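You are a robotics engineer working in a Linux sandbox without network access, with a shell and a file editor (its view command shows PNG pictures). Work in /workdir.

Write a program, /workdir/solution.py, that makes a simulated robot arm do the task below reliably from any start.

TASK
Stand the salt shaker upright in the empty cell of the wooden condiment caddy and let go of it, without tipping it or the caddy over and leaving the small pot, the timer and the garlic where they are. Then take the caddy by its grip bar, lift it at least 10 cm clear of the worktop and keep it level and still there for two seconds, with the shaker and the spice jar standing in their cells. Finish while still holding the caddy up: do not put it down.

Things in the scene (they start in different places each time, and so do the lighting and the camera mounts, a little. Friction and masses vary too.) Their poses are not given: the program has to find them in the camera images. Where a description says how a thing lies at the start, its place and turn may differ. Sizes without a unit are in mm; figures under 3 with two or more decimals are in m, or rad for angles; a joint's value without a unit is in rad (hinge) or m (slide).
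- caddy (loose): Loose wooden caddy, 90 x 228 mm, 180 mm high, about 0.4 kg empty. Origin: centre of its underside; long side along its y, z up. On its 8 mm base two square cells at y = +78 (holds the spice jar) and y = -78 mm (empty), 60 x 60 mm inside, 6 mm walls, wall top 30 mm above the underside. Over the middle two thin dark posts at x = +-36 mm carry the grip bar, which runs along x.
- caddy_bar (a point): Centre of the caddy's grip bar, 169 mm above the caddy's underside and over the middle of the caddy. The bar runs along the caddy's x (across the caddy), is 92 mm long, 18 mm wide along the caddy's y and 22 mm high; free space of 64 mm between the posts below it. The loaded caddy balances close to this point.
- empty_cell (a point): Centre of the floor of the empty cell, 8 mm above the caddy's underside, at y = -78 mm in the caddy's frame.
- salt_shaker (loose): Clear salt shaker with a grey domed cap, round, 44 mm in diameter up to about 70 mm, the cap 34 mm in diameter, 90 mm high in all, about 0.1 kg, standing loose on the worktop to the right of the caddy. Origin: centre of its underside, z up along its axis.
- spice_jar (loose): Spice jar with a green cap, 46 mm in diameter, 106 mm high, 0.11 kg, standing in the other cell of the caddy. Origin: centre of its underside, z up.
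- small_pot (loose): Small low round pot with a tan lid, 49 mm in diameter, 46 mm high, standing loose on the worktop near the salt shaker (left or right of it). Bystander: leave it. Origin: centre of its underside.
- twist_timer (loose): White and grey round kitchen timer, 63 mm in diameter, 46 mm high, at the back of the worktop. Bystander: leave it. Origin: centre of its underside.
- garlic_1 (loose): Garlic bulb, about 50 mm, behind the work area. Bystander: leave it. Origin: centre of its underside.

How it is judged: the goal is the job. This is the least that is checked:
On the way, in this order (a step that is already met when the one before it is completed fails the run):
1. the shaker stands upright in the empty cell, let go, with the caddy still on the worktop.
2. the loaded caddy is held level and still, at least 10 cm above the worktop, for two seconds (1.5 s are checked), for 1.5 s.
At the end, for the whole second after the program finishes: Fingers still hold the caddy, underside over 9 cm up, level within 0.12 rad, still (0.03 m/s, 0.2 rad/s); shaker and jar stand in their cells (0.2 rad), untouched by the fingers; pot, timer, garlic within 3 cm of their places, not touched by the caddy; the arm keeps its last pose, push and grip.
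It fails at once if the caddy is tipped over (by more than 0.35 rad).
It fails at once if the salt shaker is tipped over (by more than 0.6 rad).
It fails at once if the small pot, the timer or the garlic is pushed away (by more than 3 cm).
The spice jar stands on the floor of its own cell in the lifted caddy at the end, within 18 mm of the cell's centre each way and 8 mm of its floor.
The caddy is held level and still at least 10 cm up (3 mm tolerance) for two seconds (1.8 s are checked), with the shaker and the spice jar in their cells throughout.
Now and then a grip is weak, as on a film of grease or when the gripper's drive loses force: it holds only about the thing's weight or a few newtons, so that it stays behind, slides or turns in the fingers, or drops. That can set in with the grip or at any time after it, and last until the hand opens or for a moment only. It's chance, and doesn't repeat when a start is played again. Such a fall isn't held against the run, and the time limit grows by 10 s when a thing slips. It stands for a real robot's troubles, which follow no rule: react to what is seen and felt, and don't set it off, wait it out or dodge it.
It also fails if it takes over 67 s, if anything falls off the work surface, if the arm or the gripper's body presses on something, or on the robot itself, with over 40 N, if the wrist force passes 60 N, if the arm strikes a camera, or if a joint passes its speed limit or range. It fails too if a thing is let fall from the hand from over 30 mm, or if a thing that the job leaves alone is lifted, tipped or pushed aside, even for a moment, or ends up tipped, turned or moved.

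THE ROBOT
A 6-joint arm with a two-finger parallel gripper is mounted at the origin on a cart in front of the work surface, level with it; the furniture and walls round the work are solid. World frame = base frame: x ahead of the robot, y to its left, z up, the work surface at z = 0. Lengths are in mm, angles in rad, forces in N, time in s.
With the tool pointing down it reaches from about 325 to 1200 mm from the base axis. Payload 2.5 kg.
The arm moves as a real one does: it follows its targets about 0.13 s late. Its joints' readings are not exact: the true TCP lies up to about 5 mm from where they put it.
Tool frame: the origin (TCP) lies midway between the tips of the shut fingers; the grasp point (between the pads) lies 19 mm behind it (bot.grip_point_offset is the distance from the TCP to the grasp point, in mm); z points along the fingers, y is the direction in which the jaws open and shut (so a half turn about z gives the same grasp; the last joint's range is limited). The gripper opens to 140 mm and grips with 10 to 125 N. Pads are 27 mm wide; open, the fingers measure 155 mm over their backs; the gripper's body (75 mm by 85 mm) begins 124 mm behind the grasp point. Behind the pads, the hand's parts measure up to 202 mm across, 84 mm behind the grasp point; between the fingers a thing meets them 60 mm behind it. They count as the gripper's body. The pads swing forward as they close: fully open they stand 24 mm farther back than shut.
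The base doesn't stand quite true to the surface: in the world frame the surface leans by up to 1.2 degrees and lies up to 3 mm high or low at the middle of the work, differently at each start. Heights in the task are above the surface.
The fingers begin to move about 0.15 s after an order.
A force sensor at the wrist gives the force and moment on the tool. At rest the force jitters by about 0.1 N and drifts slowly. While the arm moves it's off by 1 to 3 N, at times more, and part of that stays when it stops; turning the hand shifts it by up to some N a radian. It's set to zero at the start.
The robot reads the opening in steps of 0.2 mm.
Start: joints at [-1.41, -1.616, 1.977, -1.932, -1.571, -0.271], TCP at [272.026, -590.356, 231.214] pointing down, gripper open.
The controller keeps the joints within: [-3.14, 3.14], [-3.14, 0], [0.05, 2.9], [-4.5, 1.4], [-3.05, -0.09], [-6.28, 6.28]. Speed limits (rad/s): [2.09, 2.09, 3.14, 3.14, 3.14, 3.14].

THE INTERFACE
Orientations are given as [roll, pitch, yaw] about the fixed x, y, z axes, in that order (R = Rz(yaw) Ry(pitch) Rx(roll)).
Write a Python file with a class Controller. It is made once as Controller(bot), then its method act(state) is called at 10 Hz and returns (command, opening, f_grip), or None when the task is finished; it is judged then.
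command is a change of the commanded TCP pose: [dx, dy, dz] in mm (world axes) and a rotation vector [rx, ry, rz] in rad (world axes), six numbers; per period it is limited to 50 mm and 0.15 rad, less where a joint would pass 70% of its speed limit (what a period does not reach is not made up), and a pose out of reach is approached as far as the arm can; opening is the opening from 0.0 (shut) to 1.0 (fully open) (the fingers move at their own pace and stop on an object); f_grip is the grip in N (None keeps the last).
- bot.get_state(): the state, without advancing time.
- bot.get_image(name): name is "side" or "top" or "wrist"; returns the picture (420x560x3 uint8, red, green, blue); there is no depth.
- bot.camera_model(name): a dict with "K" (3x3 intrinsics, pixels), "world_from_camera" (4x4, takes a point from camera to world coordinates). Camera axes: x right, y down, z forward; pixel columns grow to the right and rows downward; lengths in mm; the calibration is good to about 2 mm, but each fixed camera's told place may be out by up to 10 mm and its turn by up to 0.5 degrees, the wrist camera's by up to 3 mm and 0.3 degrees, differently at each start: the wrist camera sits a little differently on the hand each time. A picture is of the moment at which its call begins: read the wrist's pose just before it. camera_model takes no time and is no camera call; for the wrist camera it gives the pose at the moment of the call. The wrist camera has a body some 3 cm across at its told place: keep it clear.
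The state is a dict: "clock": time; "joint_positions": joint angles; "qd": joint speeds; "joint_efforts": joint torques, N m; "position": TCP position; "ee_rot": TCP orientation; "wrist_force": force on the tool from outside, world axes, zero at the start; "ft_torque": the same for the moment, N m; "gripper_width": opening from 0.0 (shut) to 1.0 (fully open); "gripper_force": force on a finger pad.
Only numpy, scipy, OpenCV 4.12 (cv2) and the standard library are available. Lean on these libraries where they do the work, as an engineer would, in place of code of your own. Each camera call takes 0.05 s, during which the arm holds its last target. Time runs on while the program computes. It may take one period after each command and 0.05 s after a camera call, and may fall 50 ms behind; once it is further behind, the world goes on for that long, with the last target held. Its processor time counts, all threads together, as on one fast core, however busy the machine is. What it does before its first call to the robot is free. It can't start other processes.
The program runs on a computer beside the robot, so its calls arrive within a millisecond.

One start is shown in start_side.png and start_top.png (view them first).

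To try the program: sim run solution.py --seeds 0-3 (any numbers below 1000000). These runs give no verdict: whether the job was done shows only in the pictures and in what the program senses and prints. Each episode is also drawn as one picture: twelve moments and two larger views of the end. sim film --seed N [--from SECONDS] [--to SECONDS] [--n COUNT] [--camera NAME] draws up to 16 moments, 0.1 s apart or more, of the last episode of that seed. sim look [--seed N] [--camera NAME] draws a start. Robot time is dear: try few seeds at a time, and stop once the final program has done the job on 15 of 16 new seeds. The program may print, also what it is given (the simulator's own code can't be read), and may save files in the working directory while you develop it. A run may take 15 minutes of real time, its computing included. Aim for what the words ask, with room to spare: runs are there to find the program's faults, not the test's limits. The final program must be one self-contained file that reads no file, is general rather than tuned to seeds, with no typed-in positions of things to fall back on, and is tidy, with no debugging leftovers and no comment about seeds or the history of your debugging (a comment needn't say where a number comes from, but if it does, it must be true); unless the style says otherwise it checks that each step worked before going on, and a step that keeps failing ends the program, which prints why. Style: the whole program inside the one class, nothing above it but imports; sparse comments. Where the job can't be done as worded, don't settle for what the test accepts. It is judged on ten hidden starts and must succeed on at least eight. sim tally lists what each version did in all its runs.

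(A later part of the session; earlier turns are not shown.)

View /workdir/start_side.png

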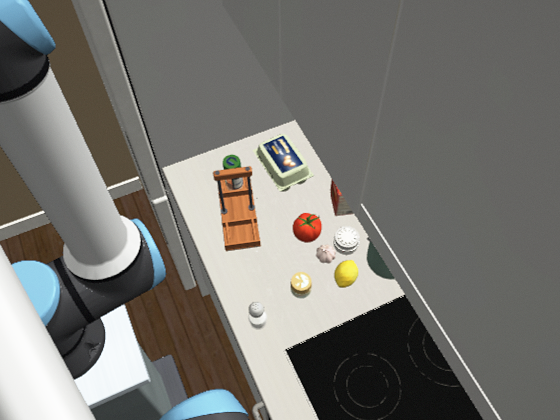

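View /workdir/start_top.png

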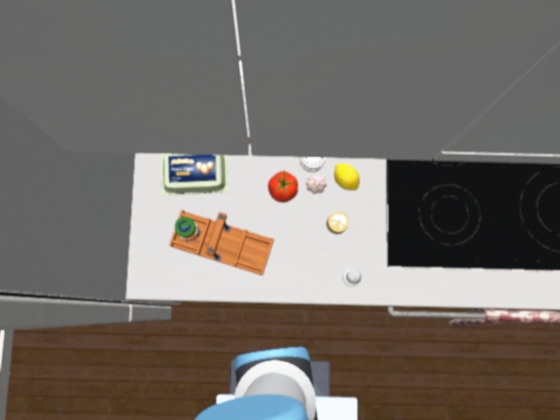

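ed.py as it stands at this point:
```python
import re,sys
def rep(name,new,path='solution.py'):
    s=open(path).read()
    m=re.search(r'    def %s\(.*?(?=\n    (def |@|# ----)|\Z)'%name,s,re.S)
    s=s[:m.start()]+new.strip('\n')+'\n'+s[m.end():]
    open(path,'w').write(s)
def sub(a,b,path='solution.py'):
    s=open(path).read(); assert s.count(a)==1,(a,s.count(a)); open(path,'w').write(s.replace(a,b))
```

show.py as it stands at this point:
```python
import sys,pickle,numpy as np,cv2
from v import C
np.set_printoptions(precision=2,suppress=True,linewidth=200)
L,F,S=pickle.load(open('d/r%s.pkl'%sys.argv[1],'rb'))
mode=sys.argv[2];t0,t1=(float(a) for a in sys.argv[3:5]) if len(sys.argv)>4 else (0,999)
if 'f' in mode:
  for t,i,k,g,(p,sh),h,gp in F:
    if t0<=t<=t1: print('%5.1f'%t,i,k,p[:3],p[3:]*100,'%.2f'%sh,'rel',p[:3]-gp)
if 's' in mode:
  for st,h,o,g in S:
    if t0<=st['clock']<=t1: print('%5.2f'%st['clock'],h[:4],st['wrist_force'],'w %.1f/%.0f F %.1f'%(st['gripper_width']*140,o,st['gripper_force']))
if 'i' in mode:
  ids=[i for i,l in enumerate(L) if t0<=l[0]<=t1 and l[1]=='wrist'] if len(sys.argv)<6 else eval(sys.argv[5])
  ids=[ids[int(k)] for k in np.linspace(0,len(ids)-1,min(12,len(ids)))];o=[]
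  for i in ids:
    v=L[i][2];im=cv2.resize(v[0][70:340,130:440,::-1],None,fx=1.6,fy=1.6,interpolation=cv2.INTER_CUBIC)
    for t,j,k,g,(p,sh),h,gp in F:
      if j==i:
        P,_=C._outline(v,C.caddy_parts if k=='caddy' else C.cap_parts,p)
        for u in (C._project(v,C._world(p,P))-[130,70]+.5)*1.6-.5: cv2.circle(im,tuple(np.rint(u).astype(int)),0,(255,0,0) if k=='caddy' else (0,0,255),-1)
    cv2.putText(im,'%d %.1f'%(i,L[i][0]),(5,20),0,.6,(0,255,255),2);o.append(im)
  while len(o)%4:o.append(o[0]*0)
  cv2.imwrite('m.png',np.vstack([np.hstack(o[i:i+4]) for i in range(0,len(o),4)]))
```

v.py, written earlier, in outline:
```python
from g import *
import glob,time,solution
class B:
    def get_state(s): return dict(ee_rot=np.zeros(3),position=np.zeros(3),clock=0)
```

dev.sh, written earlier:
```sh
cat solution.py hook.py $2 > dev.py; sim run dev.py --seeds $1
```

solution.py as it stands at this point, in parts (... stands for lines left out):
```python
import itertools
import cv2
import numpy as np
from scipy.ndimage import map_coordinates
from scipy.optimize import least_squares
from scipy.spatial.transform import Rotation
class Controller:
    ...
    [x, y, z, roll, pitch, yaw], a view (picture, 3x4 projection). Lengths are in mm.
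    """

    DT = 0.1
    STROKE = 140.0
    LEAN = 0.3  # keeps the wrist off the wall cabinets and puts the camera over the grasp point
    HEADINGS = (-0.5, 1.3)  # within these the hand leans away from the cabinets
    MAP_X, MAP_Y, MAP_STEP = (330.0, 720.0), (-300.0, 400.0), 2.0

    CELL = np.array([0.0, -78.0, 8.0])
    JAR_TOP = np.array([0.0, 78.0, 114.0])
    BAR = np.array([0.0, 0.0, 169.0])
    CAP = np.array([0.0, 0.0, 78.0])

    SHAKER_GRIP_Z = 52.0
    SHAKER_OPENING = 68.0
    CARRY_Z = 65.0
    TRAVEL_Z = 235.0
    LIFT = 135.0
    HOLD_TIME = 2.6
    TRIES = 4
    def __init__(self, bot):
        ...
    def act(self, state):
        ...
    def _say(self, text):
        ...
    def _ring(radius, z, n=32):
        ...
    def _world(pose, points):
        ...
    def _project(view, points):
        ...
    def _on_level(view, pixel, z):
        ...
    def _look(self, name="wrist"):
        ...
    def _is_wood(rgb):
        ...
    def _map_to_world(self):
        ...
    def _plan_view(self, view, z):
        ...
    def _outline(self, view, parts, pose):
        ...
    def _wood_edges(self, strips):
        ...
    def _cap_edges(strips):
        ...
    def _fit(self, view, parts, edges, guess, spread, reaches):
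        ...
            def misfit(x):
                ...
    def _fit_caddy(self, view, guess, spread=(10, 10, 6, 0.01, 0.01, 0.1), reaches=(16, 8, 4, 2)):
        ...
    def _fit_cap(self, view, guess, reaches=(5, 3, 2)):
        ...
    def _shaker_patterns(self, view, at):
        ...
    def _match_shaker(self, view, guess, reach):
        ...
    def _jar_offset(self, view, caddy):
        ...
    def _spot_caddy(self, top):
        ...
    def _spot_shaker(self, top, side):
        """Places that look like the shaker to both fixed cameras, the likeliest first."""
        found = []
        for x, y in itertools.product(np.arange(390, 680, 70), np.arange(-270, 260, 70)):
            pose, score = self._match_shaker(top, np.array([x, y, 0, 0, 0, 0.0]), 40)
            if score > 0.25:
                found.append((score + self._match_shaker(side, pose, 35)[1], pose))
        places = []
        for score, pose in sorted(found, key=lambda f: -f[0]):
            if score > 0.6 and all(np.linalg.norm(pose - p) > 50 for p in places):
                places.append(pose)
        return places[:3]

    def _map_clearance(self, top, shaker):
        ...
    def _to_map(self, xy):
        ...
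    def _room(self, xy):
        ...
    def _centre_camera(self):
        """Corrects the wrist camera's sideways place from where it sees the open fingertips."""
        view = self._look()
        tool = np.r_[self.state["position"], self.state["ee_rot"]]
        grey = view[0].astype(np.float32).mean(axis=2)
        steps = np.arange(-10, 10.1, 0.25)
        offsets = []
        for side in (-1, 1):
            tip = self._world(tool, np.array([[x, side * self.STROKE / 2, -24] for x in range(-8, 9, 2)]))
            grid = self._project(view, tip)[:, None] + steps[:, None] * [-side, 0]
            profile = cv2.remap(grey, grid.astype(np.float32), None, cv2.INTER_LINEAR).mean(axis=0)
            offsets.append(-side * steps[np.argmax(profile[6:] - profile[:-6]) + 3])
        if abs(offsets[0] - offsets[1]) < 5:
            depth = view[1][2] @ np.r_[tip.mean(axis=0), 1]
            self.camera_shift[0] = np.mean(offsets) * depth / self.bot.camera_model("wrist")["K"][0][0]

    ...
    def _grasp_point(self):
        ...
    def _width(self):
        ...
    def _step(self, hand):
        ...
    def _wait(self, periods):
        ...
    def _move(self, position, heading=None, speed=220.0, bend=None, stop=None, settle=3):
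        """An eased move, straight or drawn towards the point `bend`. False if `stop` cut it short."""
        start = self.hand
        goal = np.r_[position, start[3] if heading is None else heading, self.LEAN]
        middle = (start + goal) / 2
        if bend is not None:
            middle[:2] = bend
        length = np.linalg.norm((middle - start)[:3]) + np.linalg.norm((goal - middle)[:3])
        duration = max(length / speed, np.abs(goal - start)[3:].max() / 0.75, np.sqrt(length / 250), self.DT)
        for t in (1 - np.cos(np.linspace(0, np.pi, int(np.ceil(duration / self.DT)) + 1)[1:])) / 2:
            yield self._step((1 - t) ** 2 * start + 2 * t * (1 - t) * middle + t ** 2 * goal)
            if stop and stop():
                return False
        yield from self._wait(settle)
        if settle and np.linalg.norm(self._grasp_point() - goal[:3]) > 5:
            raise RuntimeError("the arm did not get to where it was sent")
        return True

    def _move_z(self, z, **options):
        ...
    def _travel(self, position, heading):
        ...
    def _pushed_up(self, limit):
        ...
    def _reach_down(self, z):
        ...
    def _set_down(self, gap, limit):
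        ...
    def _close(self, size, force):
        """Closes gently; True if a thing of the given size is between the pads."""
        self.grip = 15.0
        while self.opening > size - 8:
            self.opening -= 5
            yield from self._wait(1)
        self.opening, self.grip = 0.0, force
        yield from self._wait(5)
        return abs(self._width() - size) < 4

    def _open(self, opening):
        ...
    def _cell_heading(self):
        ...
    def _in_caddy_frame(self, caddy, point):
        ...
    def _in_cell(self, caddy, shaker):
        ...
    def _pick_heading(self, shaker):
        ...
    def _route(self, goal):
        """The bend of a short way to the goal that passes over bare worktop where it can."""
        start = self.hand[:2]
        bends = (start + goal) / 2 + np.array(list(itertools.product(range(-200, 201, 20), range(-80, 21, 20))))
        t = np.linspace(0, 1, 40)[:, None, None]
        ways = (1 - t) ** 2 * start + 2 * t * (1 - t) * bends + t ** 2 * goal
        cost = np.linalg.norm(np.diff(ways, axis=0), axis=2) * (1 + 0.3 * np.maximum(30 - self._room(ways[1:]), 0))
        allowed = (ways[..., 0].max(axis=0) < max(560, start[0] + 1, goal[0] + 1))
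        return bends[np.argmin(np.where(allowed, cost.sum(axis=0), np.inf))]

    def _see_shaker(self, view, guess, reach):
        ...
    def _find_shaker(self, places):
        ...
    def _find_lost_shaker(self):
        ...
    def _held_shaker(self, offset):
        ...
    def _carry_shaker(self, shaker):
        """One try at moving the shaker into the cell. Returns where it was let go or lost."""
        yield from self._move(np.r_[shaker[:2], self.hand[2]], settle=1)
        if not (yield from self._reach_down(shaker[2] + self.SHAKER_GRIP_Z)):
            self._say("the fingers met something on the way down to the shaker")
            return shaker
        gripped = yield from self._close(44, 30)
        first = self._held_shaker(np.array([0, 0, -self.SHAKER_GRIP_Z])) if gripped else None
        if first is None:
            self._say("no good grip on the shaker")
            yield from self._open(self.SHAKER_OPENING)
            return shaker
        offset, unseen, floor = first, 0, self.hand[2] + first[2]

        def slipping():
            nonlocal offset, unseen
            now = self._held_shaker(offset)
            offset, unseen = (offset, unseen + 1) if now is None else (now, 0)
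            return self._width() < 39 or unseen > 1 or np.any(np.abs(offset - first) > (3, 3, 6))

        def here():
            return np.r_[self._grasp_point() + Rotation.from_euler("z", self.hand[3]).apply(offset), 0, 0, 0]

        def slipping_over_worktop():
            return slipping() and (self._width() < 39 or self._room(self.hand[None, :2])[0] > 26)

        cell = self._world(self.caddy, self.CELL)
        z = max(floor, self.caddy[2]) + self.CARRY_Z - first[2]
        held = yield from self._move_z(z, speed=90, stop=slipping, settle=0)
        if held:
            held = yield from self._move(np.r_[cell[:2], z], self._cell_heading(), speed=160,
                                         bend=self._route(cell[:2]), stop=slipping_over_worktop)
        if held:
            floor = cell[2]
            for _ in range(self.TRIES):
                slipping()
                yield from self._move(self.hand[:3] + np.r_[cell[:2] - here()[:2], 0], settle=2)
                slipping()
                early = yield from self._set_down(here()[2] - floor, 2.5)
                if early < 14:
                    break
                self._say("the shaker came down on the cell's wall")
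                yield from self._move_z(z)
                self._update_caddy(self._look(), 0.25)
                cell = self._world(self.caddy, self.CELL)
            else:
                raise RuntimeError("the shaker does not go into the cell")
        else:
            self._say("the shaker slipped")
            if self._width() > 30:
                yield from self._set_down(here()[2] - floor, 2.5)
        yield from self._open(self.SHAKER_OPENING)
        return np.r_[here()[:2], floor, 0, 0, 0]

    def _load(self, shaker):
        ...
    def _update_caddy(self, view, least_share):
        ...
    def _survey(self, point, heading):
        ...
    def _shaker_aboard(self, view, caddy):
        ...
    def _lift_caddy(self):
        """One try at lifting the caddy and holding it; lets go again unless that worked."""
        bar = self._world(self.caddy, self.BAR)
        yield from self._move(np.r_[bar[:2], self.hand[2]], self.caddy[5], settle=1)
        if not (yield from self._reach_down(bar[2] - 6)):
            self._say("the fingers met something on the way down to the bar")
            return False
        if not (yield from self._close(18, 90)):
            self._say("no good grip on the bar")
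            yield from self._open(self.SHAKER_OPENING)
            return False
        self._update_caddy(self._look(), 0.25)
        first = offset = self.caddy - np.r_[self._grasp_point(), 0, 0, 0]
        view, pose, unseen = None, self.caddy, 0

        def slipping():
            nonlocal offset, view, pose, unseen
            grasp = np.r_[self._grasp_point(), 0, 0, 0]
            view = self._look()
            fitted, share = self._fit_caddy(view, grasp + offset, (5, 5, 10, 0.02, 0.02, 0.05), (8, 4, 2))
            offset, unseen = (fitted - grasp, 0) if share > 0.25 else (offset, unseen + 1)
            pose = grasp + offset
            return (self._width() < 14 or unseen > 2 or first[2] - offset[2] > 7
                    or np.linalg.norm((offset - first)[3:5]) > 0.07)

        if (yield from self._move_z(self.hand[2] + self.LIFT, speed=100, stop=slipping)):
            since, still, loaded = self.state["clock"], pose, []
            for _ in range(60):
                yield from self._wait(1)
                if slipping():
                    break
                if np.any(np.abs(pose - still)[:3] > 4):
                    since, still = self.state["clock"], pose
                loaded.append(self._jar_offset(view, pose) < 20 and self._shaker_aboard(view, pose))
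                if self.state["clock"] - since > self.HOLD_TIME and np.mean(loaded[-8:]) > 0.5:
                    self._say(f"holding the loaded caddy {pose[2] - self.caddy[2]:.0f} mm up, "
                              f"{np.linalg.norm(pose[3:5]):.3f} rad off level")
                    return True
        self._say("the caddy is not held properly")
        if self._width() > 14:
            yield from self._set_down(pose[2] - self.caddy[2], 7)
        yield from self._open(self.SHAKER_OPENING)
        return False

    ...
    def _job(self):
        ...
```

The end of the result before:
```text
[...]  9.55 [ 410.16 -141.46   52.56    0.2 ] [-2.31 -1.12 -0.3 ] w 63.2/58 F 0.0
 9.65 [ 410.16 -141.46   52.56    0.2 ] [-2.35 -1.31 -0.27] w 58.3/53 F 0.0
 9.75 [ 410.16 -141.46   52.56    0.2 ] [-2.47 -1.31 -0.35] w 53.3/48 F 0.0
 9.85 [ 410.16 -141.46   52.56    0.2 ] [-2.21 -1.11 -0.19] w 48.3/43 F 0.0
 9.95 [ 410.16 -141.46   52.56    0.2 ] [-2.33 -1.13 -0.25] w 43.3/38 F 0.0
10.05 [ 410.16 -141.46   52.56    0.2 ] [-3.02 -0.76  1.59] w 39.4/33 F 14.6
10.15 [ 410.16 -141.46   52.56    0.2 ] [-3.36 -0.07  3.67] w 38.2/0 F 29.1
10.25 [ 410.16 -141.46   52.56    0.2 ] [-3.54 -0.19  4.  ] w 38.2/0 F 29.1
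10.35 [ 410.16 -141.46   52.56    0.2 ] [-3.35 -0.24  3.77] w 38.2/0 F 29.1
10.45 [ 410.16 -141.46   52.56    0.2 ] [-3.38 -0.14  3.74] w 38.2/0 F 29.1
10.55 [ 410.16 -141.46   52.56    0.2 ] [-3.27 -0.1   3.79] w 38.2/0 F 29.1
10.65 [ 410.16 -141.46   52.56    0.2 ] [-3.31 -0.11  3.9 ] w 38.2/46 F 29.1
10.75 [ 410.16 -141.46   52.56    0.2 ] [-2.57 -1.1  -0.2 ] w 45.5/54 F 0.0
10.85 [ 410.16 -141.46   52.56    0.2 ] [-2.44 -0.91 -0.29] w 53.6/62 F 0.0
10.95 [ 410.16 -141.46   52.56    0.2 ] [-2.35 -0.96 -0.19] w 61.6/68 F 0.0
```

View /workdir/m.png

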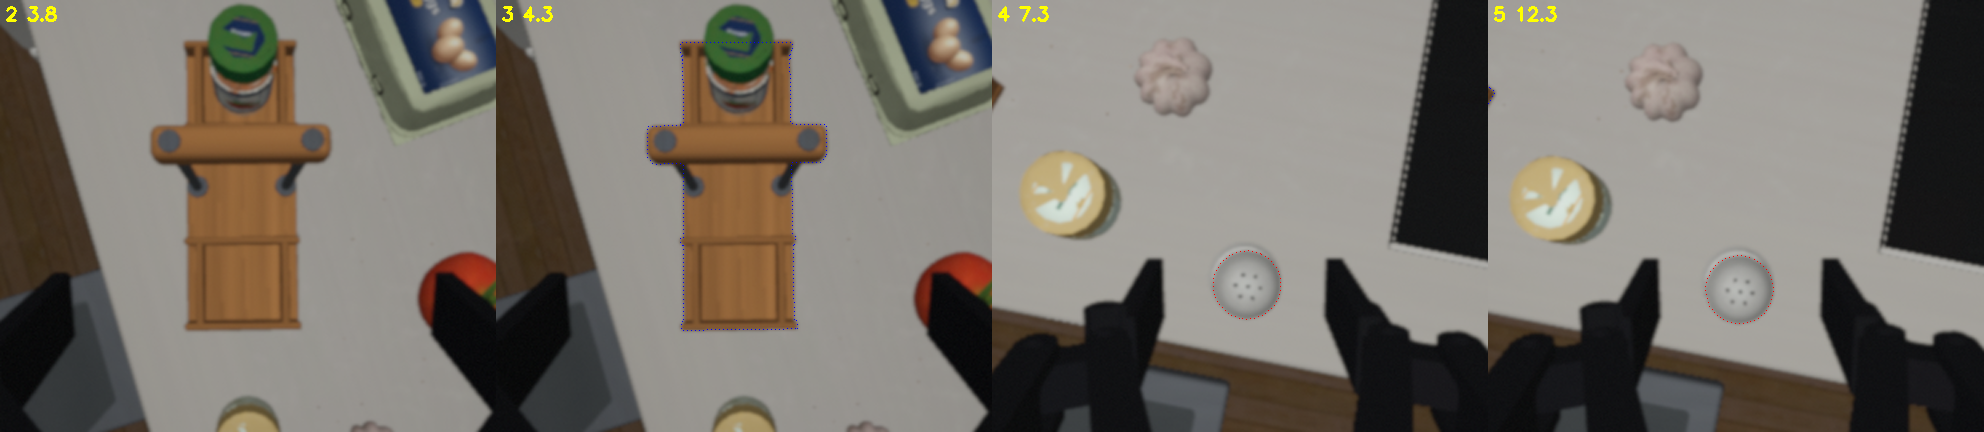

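```bash
cd /workdir; cat > e3.py <<'E'
from ed import *
sub("abs(offsets[0] - offsets[1]) < 5","abs(offsets[0] - offsets[1]) < 10")
sub("np.arange(-10, 10.1, 0.25)","np.arange(-13, 13.1, 0.25)")
sub("return abs(self._width() - size) < 4","return size - 9 < self._width() < size + 3  # the pads give by a few mm")
sub("offset, unseen, floor = first, 0, self.hand[2] + first[2]","offset, unseen, floor, least_width = first, 0, self.hand[2] + first[2], self._width() - 3")
sub("return self._width() < 39 or unseen","return self._width() < least_width or unseen")
sub("(self._width() < 39 or self._room","(self._width() < least_width or self._room")
sub("if self._width() > 30:","if self._width() > 22:")
sub("(self._width() < 14 or unseen","(self._width() < 7 or unseen")
sub("if self._width() > 14:","if self._width() > 7:")
E
python3 e3.py; sh dev.sh 0;  python3 show.py 1418772 fi
```

View /workdir/m.png

```text
seed 0: stopped at 33.08 s: the arm or the gripper's body pressed on something with over 40 N (gripper body/arm wrist3 on wall_unit_u1_c1) (33.08 s)
  peaks (forces smoothed over 0.04 s; joint_speed as a share of its limit): {'wrist_N': 60.69, 'joint_speed': 0.49}
  printed:
     19.3 s  the shaker stands in its cell
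seed 0 drawn, picture: /workdir/pics/film_23_0.png
1 run
  0.0 0 caddy [498.44 159.02   0.  ] [  0.     0.   -30.08] 0.88 rel [ 226.42  749.39 -250.01]
  4.3 3 caddy [493.1  159.69  -0.35] [  0.29   0.81 -28.82] 0.77 rel [  17.75   75.2  -235.38]
  7.3 4 cap [ 410.16 -141.46    0.56] [0. 0. 0.] 0.98 rel [   3.5    -2.71 -134.12]
 12.3 5 caddy [492.63 163.04   1.09] [  0.5    0.58 -28.87] 0.92 rel [  82.42  304.55 -134.5 ]
 12.3 5 cap [ 410.98 -143.04    0.66] [0. 0. 0.] 0.96 rel [   0.77   -1.53 -134.93]
 17.3 6 caddy [492.65 163.08   1.09] [  0.66   0.49 -28.86] 0.91 rel [  81.66  306.15 -134.57]
 17.3 6 cap [ 411.59 -144.52    0.42] [0. 0. 0.] 0.96 rel [   0.59   -1.46 -135.24]
 22.2 7 caddy [492.63 163.1    1.24] [  0.8    0.39 -28.85] 0.92 rel [  81.02  307.64 -134.2 ]
 22.2 7 cap [ 412.3  -146.      0.56] [0. 0. 0.] 1.00 rel [   0.68   -1.45 -134.88]
 27.2 8 caddy [492.65 163.12   1.3 ] [  0.85   0.34 -28.87] 0.92 rel [  80.31  309.15 -134.26]
 27.2 8 cap [ 412.99 -147.48    0.37] [0. 0. 0.] 1.00 rel [   0.65   -1.45 -135.2 ]
```

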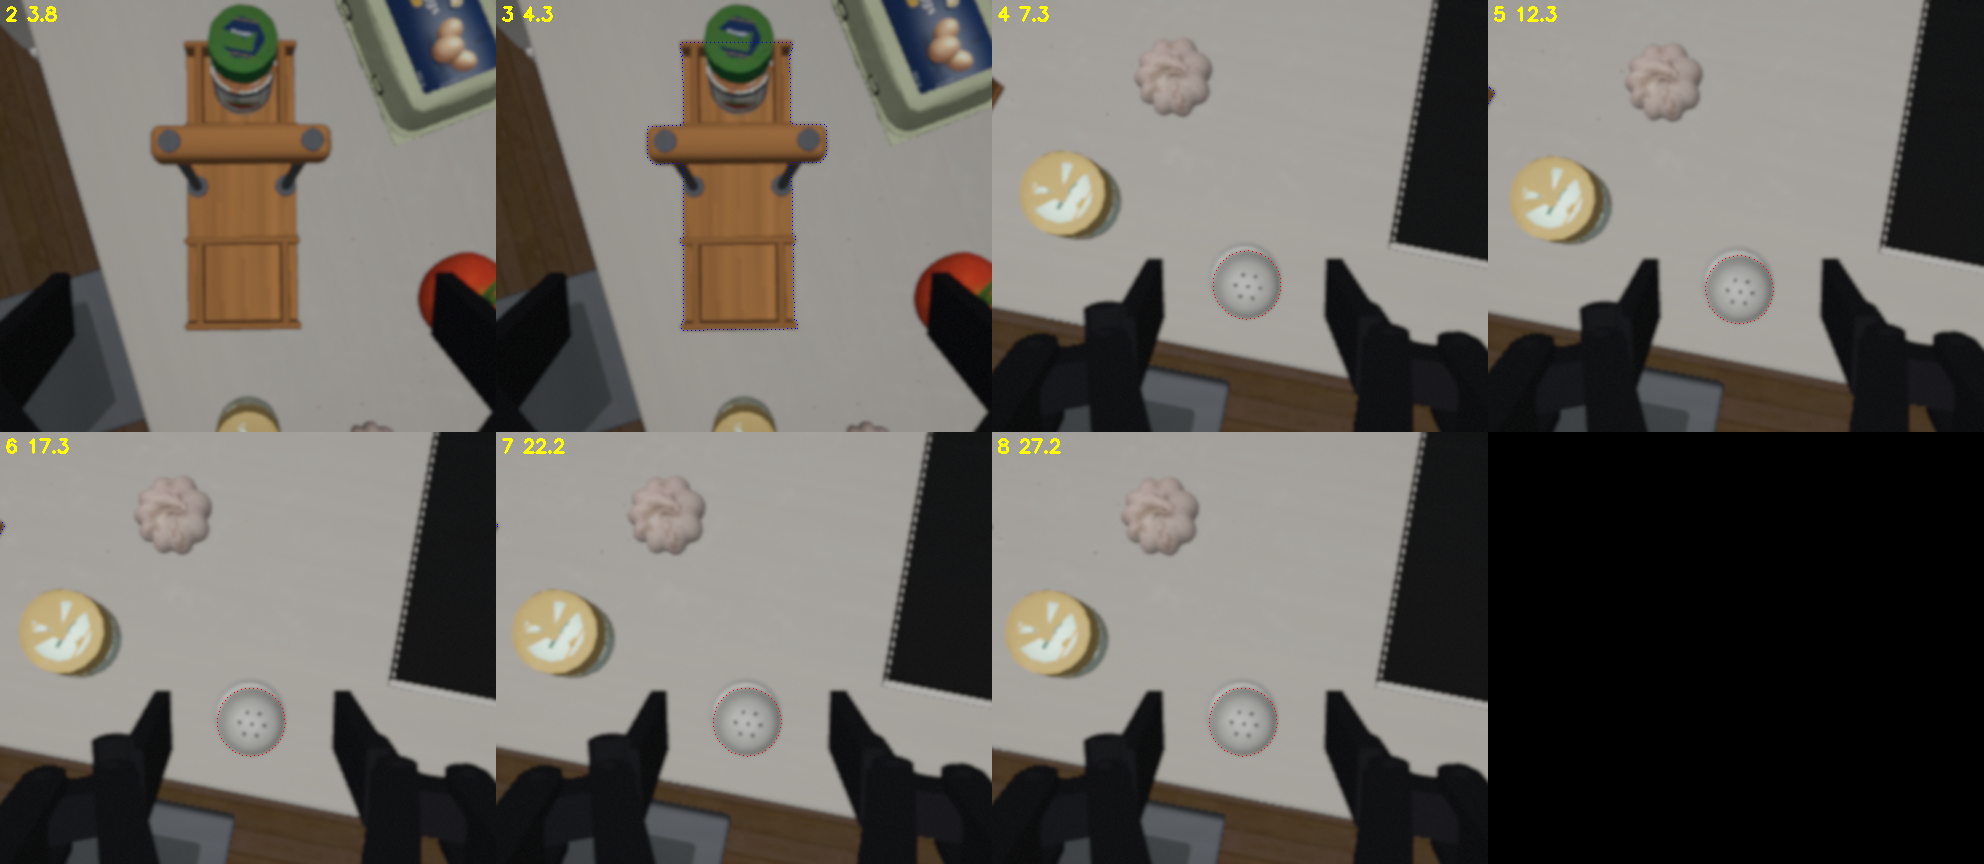

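View /workdir/pics/film_23_0.png

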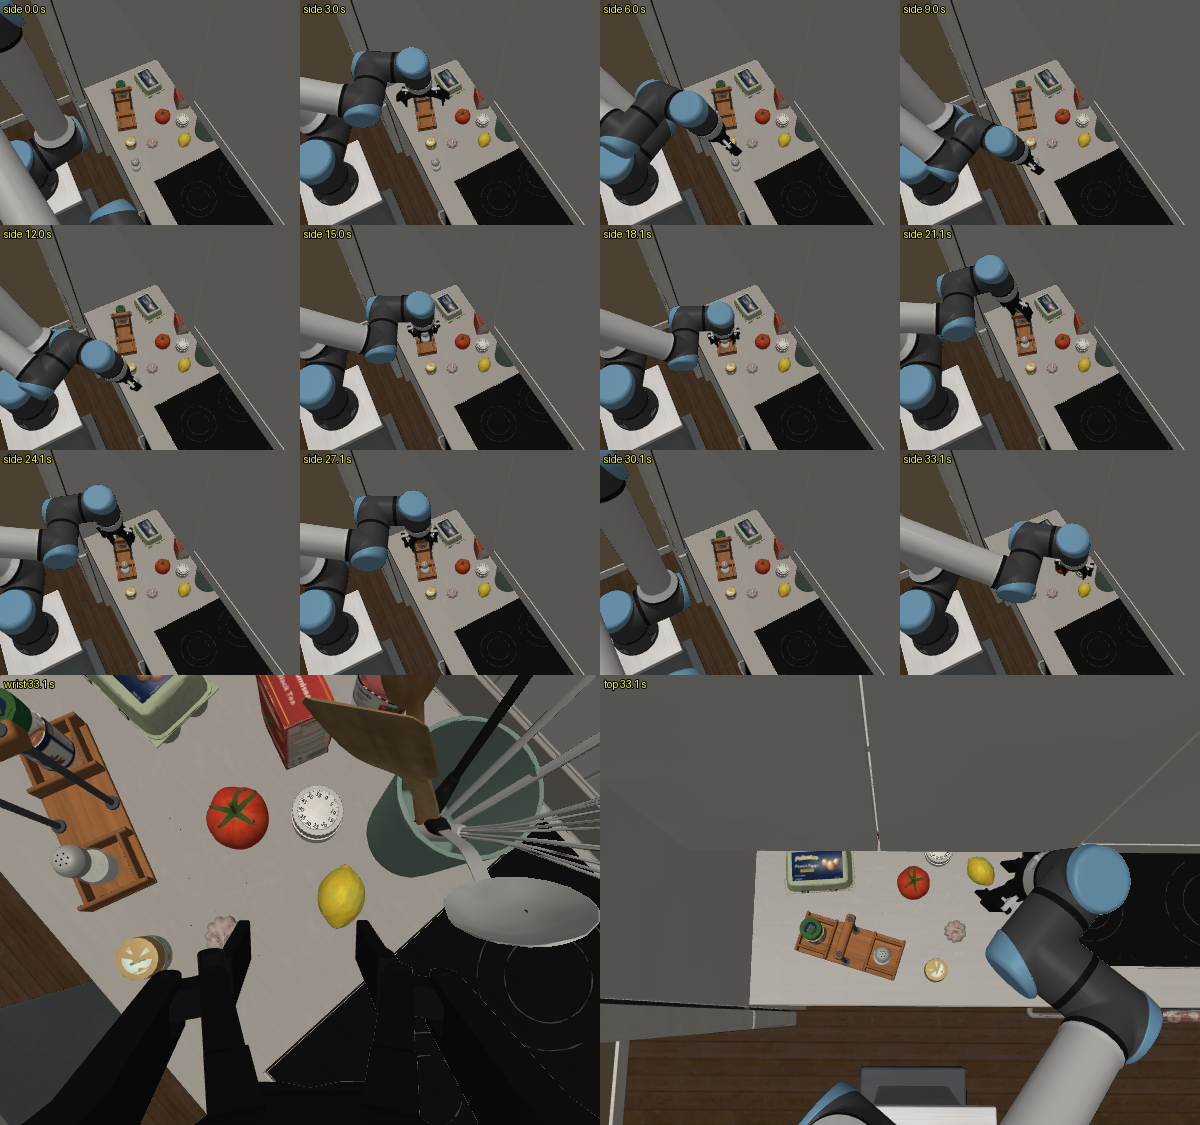

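```bash
cd /workdir; cat > e4.py <<'E'
from ed import *
sub("    MAP_X, MAP_Y","    REACH_X = 565.0  # farther out the hand would meet the cabinets\n    MAP_X, MAP_Y")
sub("np.arange(390, 680, 70)","np.arange(390, self.REACH_X, 70)")
sub("if score > 0.25:","if score > 0.25 and pose[0] < self.REACH_X + 15:")
sub("        middle = (start + goal) / 2\n","        if goal[0] > self.REACH_X + 20:\n            raise RuntimeError(\"the hand would have to go under the wall cabinets\")\n        middle = (start + goal) / 2\n")
sub("max(560, start[0] + 1, goal[0] + 1)","max(self.REACH_X, start[0] + 1, goal[0] + 1)")
E
python3 e4.py
cat > hook.py <<'E'

import pickle,os,time
_B=Controller
class Controller(_B):
    STOP=999
    def __init__(s,bot):
        s.n=0;np.set_printoptions(precision=3,suppress=True,linewidth=200)
        s.tag=int(bot.camera_model('top')['world_from_camera'][2,3]*1000);print('tag',s.tag)
        s.f=open('d/r%d.pkl'%s.tag,'wb')
        super().__init__(bot)
    def put(s,k,x): pickle.dump((k,x),s.f);s.f.flush()
    def _look(s,name='wrist'):
        v=super()._look(name);s.put(0,(s.state['clock'],name,v));s.n+=1;return v
    def _fit(s,view,parts,*a):
        r=super()._fit(view,parts,*a);s.put(1,(s.state['clock'],s.n-1,'caddy' if parts is s.caddy_parts else 'cap',a[1],r,s.hand,s._grasp_point()));return r
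    def act(s,st):
        s.put(2,(st,s.hand,s.opening,s.grip))
        r=super().act(st)
        if r is None: print('shift',s.camera_shift,'toperr',s.top_error)
        return r if st['clock']<s.STOP else None
E
cat > ld.py <<'E'
import pickle
def load(tag):
    R=[[],[],[]];f=open('d/r%s.pkl'%tag,'rb')
    while 1:
        try:k,x=pickle.load(f)
        except Exception:return R
        R[k].append(x)
E
sed -i "s/^L,F,S=.*/from ld import load\nL,F,S=load(sys.argv[1])/" show.py
echo "Controller.STOP=27" > x.py; sh dev.sh 0 x.py;  python3 show.py 1418772 fi; python3 show.py 1418772 s 14 19
```

View /workdir/m.png

```text
seed 0: ran (28.35 s)
  peaks (forces smoothed over 0.04 s; joint_speed as a share of its limit): {'wrist_N': 15.89, 'joint_speed': 0.49}
  printed:
    tag 1418772
     19.3 s  the shaker stands in its cell
seed 0 drawn, picture: /workdir/pics/film_24_0.png
1 run
  0.0 0 caddy [498.44 159.02   0.  ] [  0.     0.   -30.08] 0.88 rel [ 226.42  749.39 -250.01]
  4.3 3 caddy [494.29 159.31  -0.38] [  0.29   0.82 -28.82] 0.77 rel [  18.94   74.82 -235.41]
  7.3 4 cap [ 410.45 -142.67    0.55] [0. 0. 0.] 0.94 rel [   2.6    -3.54 -134.09]
 10.6 5 cap [ 411.24 -147.46    0.07] [0. 0. 0.] 0.70 rel [  0.59  -4.58 -52.74]
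 10.7 6 cap [ 410.87 -147.38    0.44] [0. 0. 0.] 0.70 rel [  0.47  -4.79 -53.18]
 10.8 7 cap [ 410.74 -147.16    2.78] [0. 0. 0.] 0.72 rel [  0.44  -4.67 -55.07]
 11.0 8 cap [ 410.74 -147.19    9.64] [0. 0. 0.] 0.73 rel [  0.42  -4.68 -56.55]
 11.2 9 cap [ 410.81 -147.26   20.1 ] [0. 0. 0.] 0.73 rel [  0.47  -4.71 -57.24]
 11.3 10 cap [ 410.85 -147.31   32.3 ] [0. 0. 0.] 0.73 rel [  0.48  -4.75 -57.37]
 11.4 11 cap [ 410.88 -147.35   44.45] [0. 0. 0.] 0.72 rel [  0.48  -4.71 -56.88]
 11.6 12 cap [ 410.88 -147.36   54.76] [0. 0. 0.] 0.72 rel [  0.47  -4.72 -55.7 ]
 11.8 13 cap [ 410.89 -147.36   61.69] [0. 0. 0.] 0.72 rel [  0.45  -4.66 -54.05]
 11.9 14 cap [ 411.1  -147.11   64.29] [0. 0. 0.] 0.72 rel [ -0.07  -5.07 -53.06]
 12.1 15 cap [ 412.96 -145.44   64.57] [0. 0. 0.] 0.72 rel [ -1.06  -6.01 -52.88]
 12.2 16 cap [ 417.73 -141.21   64.68] [0. 0. 0.] 0.72 rel [ -2.04  -6.94 -52.85]
 12.3 17 cap [ 425.17 -134.36   64.66] [0. 0. 0.] 0.72 rel [ -2.76  -7.87 -52.83]
 12.5 18 cap [ 434.81 -125.06   64.79] [0. 0. 0.] 0.72 rel [ -3.14  -8.7  -52.75]
 12.7 19 cap [ 445.81 -113.47   64.48] [0. 0. 0.] 0.71 rel [ -3.15  -9.45 -53.02]
 12.8 20 cap [457.39 -99.88  64.76] [0. 0. 0.] 0.73 rel [ -2.81 -10.04 -52.74]
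 12.9 21 cap [468.71 -84.6   64.81] [0. 0. 0.] 0.73 rel [ -2.14 -10.38 -52.72]
 13.1 22 cap [478.92 -68.02  64.8 ] [0. 0. 0.] 0.73 rel [ -1.2  -10.63 -52.68]
 13.2 23 cap [487.41 -50.51  64.98] [0. 0. 0.] 0.66 rel [ -0.09 -10.6  -52.49]
 13.4 24 cap [493.72 -32.57  65.07] [0. 0. 0.] 0.68 rel [  1.13 -10.42 -52.4 ]
 13.6 25 cap [497.7  -14.69  64.69] [0. 0. 0.] 0.62 rel [  2.46 -10.11 -52.78]
 13.7 26 cap [499.1    2.87  64.77] [0. 0. 0.] 0.71 rel [  3.57  -9.57 -52.67]
 13.8 27 cap [498.33  19.54  64.8 ] [0. 0. 0.] 0.71 rel [  4.5   -8.84 -52.71]
 14.0 28 cap [495.76  34.93  64.68] [0. 0. 0.] 0.73 rel [  5.23  -7.97 -52.8 ]
 14.2 29 cap [491.91  48.64  64.42] [0. 0. 0.] 0.75 rel [  5.63  -7.   -53.06]
 14.3 30 cap [487.6   60.38  64.75] [0. 0. 0.] 0.71 rel [  5.81  -5.94 -52.72]
 14.4 31 cap [483.27  69.81  64.57] [0. 0. 0.] 0.74 rel [  5.58  -4.82 -52.92]
 14.6 32 cap [479.76  76.71  64.93] [0. 0. 0.] 0.73 rel [  5.29  -3.71 -52.51]
 14.8 33 cap [477.52  80.84  65.41] [0. 0. 0.] 0.70 rel [  4.81  -2.64 -52.05]
 15.1 34 cap [476.43  82.66  64.82] [0. 0. 0.] 0.70 rel [  4.32  -1.83 -52.68]
 15.6 35 cap [472.28  84.46  64.84] [0. 0. 0.] 0.70 rel [  4.39  -1.85 -52.64]
 19.3 36 caddy [494.75 159.26   0.72] [  0.37   0.77 -28.79] 0.71 rel [  26.8    72.96 -141.71]
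 19.3 36 cap [429.17  45.88   7.4 ] [0. 0. 0.] 0.00 rel [ -38.78  -40.42 -135.03]
 19.3 36 cap [470.08  85.46  11.81] [0. 0. 0.] 0.82 rel [   2.12   -0.85 -130.62]
 22.6 37 caddy [490.14 160.97  -0.01] [  1.42   0.6  -28.77] 0.65 rel [  -5.71    2.68 -235.04]
 22.6 37 cap [472.93 100.88  30.93] [0. 0. 0.] 0.50 rel [ -22.92  -57.41 -204.1 ]
 22.6 37 cap [467.79  92.07  31.71] [0. 0. 0.] 0.41 rel [ -28.06  -66.22 -203.32]
 26.1 38 cap [470.45  88.48  33.64] [0. 0. 0.] 0.85 rel [   2.45    2.41 -108.28]
 26.1 38 cap [470.42  88.55  34.25] [0. 0. 0.] 0.80 rel [   2.41    2.48 -107.67]
14.00 [488.14  51.22 117.55   1.12] [-2.51 -2.42 -0.17] w 38.1/0 F 29.1
14.15 [483.56  62.79 117.55   1.18] [-2.24 -1.6  -1.91] w 38.1/0 F 29.1
14.30 [479.12  72.11 117.55   1.22] [-1.9  -2.68 -1.54] w 38.1/0 F 29.1
14.45 [475.44  78.93 117.55   1.26] [-2.   -2.97 -2.45] w 38.1/0 F 29.1
14.60 [473.02  83.09 117.55   1.28] [-2.04 -2.79 -1.91] w 38.1/0 F 29.1
14.75 [472.18  84.48 117.55   1.28] [-2.16 -3.16 -1.87] w 38.1/0 F 29.1
14.90 [472.18  84.48 117.55   1.28] [-2.2  -3.24 -1.95] w 38.1/0 F 29.1
15.00 [472.18  84.48 117.55   1.28] [-2.   -3.16 -1.97] w 38.1/0 F 29.1
15.10 [472.18  84.48 117.55   1.28] [-1.78 -2.95 -1.74] w 38.1/0 F 29.1
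15.25 [470.05  85.41 117.55   1.28] [-1.53 -3.   -1.78] w 38.1/0 F 29.1
15.35 [467.92  86.33 117.55   1.28] [-1.64 -3.57 -2.28] w 38.1/0 F 29.1
15.45 [467.92  86.33 117.55   1.28] [-1.97 -2.64 -1.7 ] w 38.1/0 F 29.1
15.55 [467.92  86.33 117.55   1.28] [-2.26 -3.48 -2.19] w 38.1/0 F 29.1
15.70 [467.92  86.33 113.52   1.28] [-1.85 -3.06 -1.14] w 38.1/0 F 29.1
15.80 [467.92  86.33 103.78   1.28] [-1.78 -2.37 -0.89] w 38.1/0 F 29.1
15.90 [467.92  86.33  94.05   1.28] [-1.51 -2.62 -1.89] w 38.1/0 F 29.1
16.00 [467.92  86.33  90.02   1.28] [-2.31 -2.84 -1.65] w 38.1/0 F 29.1
16.10 [467.92  86.33  88.83   1.28] [-1.56 -2.82 -2.31] w 38.1/0 F 29.1
16.20 [467.92  86.33  85.5    1.28] [-1.98 -3.41 -2.13] w 38.1/0 F 29.1
16.30 [467.92  86.33  80.69   1.28] [-1.9  -3.6  -1.64] w 38.1/0 F 29.1
16.40 [467.92  86.33  75.35   1.28] [-3.17 -3.68 -1.23] w 38.1/0 F 29.1
16.50 [467.92  86.33  70.53   1.28] [-1.69 -2.73 -1.68] w 38.1/0 F 29.1
16.60 [467.92  86.33  67.2    1.28] [-2.35 -3.16 -1.88] w 38.1/0 F 29.1
16.70 [467.92  86.33  66.02   1.28] [-2.66 -2.42 -2.25] w 38.1/0 F 29.1
16.80 [467.92  86.33  66.02   1.28] [-1.85 -2.75 -2.13] w 38.1/0 F 29.1
16.90 [467.92  86.33  66.02   1.28] [-1.64 -2.87 -1.87] w 38.1/0 F 29.1
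17.00 [467.92  86.33  65.22   1.28] [-1.91 -3.18 -1.72] w 38.1/0 F 29.1
17.10 [467.92  86.33  64.42   1.28] [-1.6  -2.78 -1.34] w 38.1/0 F 29.1
17.20 [467.92  86.33  63.62   1.28] [-1.82 -3.22 -1.84] w 38.1/0 F 29.1
17.30 [467.92  86.33  62.82   1.28] [-2.37 -3.04 -1.83] w 38.1/0 F 29.1
17.40 [467.92  86.33  62.02   1.28] [-5.74 -3.35 10.26] w 38.1/0 F 30.7
17.50 [467.92  86.33  63.14   1.28] [-6.64 -3.19 13.9 ] w 38.1/0 F 31.1
17.60 [467.92  86.33  63.14   1.28] [-1.55 -3.84  0.68] w 38.1/46 F 29.4
17.70 [467.92  86.33  63.14   1.28] [-2.59 -3.29 -0.89] w 45.4/54 F 0.0
17.80 [467.92  86.33  63.14   1.28] [-2.35 -2.96 -0.76] w 53.5/62 F 0.0
17.90 [467.92  86.33  63.14   1.28] [-2.4  -3.07 -0.69] w 61.4/68 F 0.0
18.00 [467.92  86.33  63.14   1.28] [-2.27 -3.01 -0.65] w 67.7/68 F 0.0
18.10 [467.92  86.33  63.14   1.28] [-2.22 -3.22 -0.89] w 68.0/68 F 0.0
18.20 [467.92  86.33  63.14   1.28] [-2.35 -3.11 -0.86] w 68.0/68 F 0.0
18.30 [467.92  86.33  66.15   1.28] [-1.62 -3.32 -1.  ] w 68.0/68 F 0.0
18.40 [467.92  86.33  74.74   1.28] [-1.95 -2.8  -1.19] w 68.0/68 F 0.0
18.50 [467.92  86.33  87.6    1.28] [-2.64 -3.34 -1.72] w 68.0/68 F 0.0
18.60 [467.92  86.33 102.77   1.28] [-3.58 -1.75 -1.37] w 68.0/68 F 0.0
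18.70 [467.92  86.33 117.93   1.28] [-1.23 -3.47 -1.15] w 68.0/68 F 0.0
18.80 [467.92  86.33 130.79   1.28] [-2.14 -1.26  0.54] w 68.0/68 F 0.0
18.90 [467.92  86.33 139.38   1.28] [-1.38 -2.68 -0.11] w 68.0/68 F 0.0
19.00 [467.92  86.33 142.4    1.28] [-2.44 -4.12 -0.13] w 68.0/68 F 0.0
```

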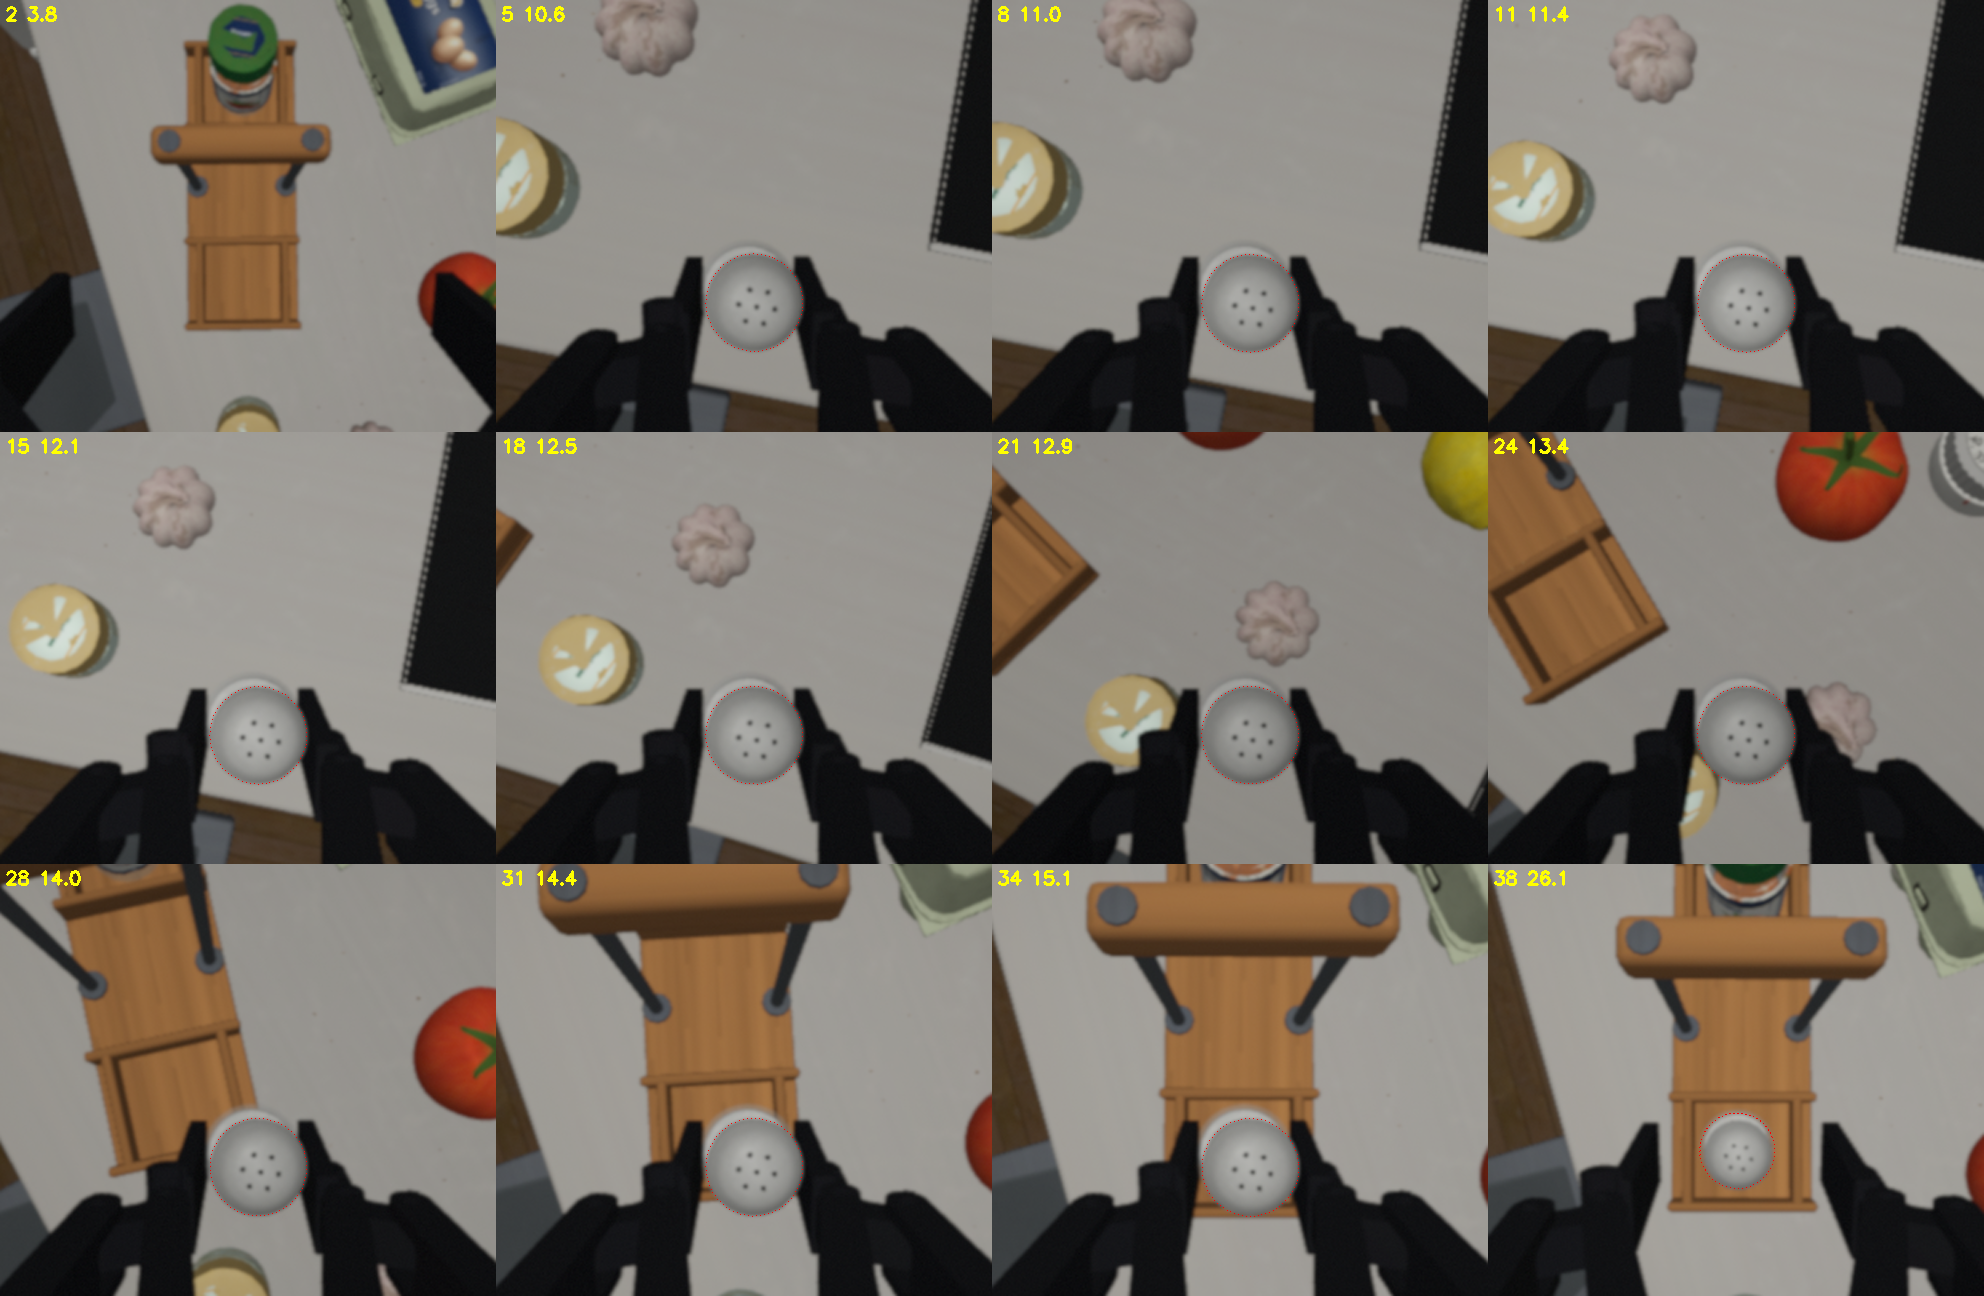

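```bash
cd /workdir; cat > t.py <<'E'
from v import *
from ld import load
L,F,S=load(1418772);view=L[2][2];st=[s[0] for s in S if s[0]['clock']<=L[2][0]][-1]
tool=np.r_[st['position'],st['ee_rot']];grey=view[0].astype(np.float32).mean(2);steps=np.arange(-13,13.1,1)
im=cv2.resize(view[0][220:320,140:440,::-1],None,fx=5,fy=5,interpolation=cv2.INTER_CUBIC)
for side in(-1,1):
    tip=C._world(tool,np.array([[x,side*70,-24] for x in range(-8,9,2)]));p=C._project(view,tip);print(p[[0,-1]])
    for u in p: cv2.circle(im,tuple(((u-[140,220]+.5)*5).astype(int)),2,(0,0,255),-1)
    g=p[:,None]+steps[:,None]*[-side,0];print(cv2.remap(grey,g.astype(np.float32),None,1).mean(0).round())
cv2.imwrite('m.png',np.vstack([im,cv2.resize(L[37][2][0][150:300,130:430,::-1],None,fx=5,fy=5,interpolation=cv2.INTER_CUBIC)]))
E
python3 t.py
```

View /workdir/m.png

```text
[[173.93  269.857]
 [172.043 245.755]]
[12. 11. 11. 11. 11. 11. 10. 10. 10.  9.  9. 10. 10. 15. 30. 49. 63. 69.
 71. 71. 71. 71. 71. 71. 72. 74. 77.]
[[395.794 270.118]
 [397.761 246.015]]
[ 11.  10.  10.  10.  10.  10.  10.  11.  17.  32.  46.  54.  57.  57.
  59.  62.  67.  78.  97. 119. 136. 144. 147. 147. 147. 147. 147.]
```

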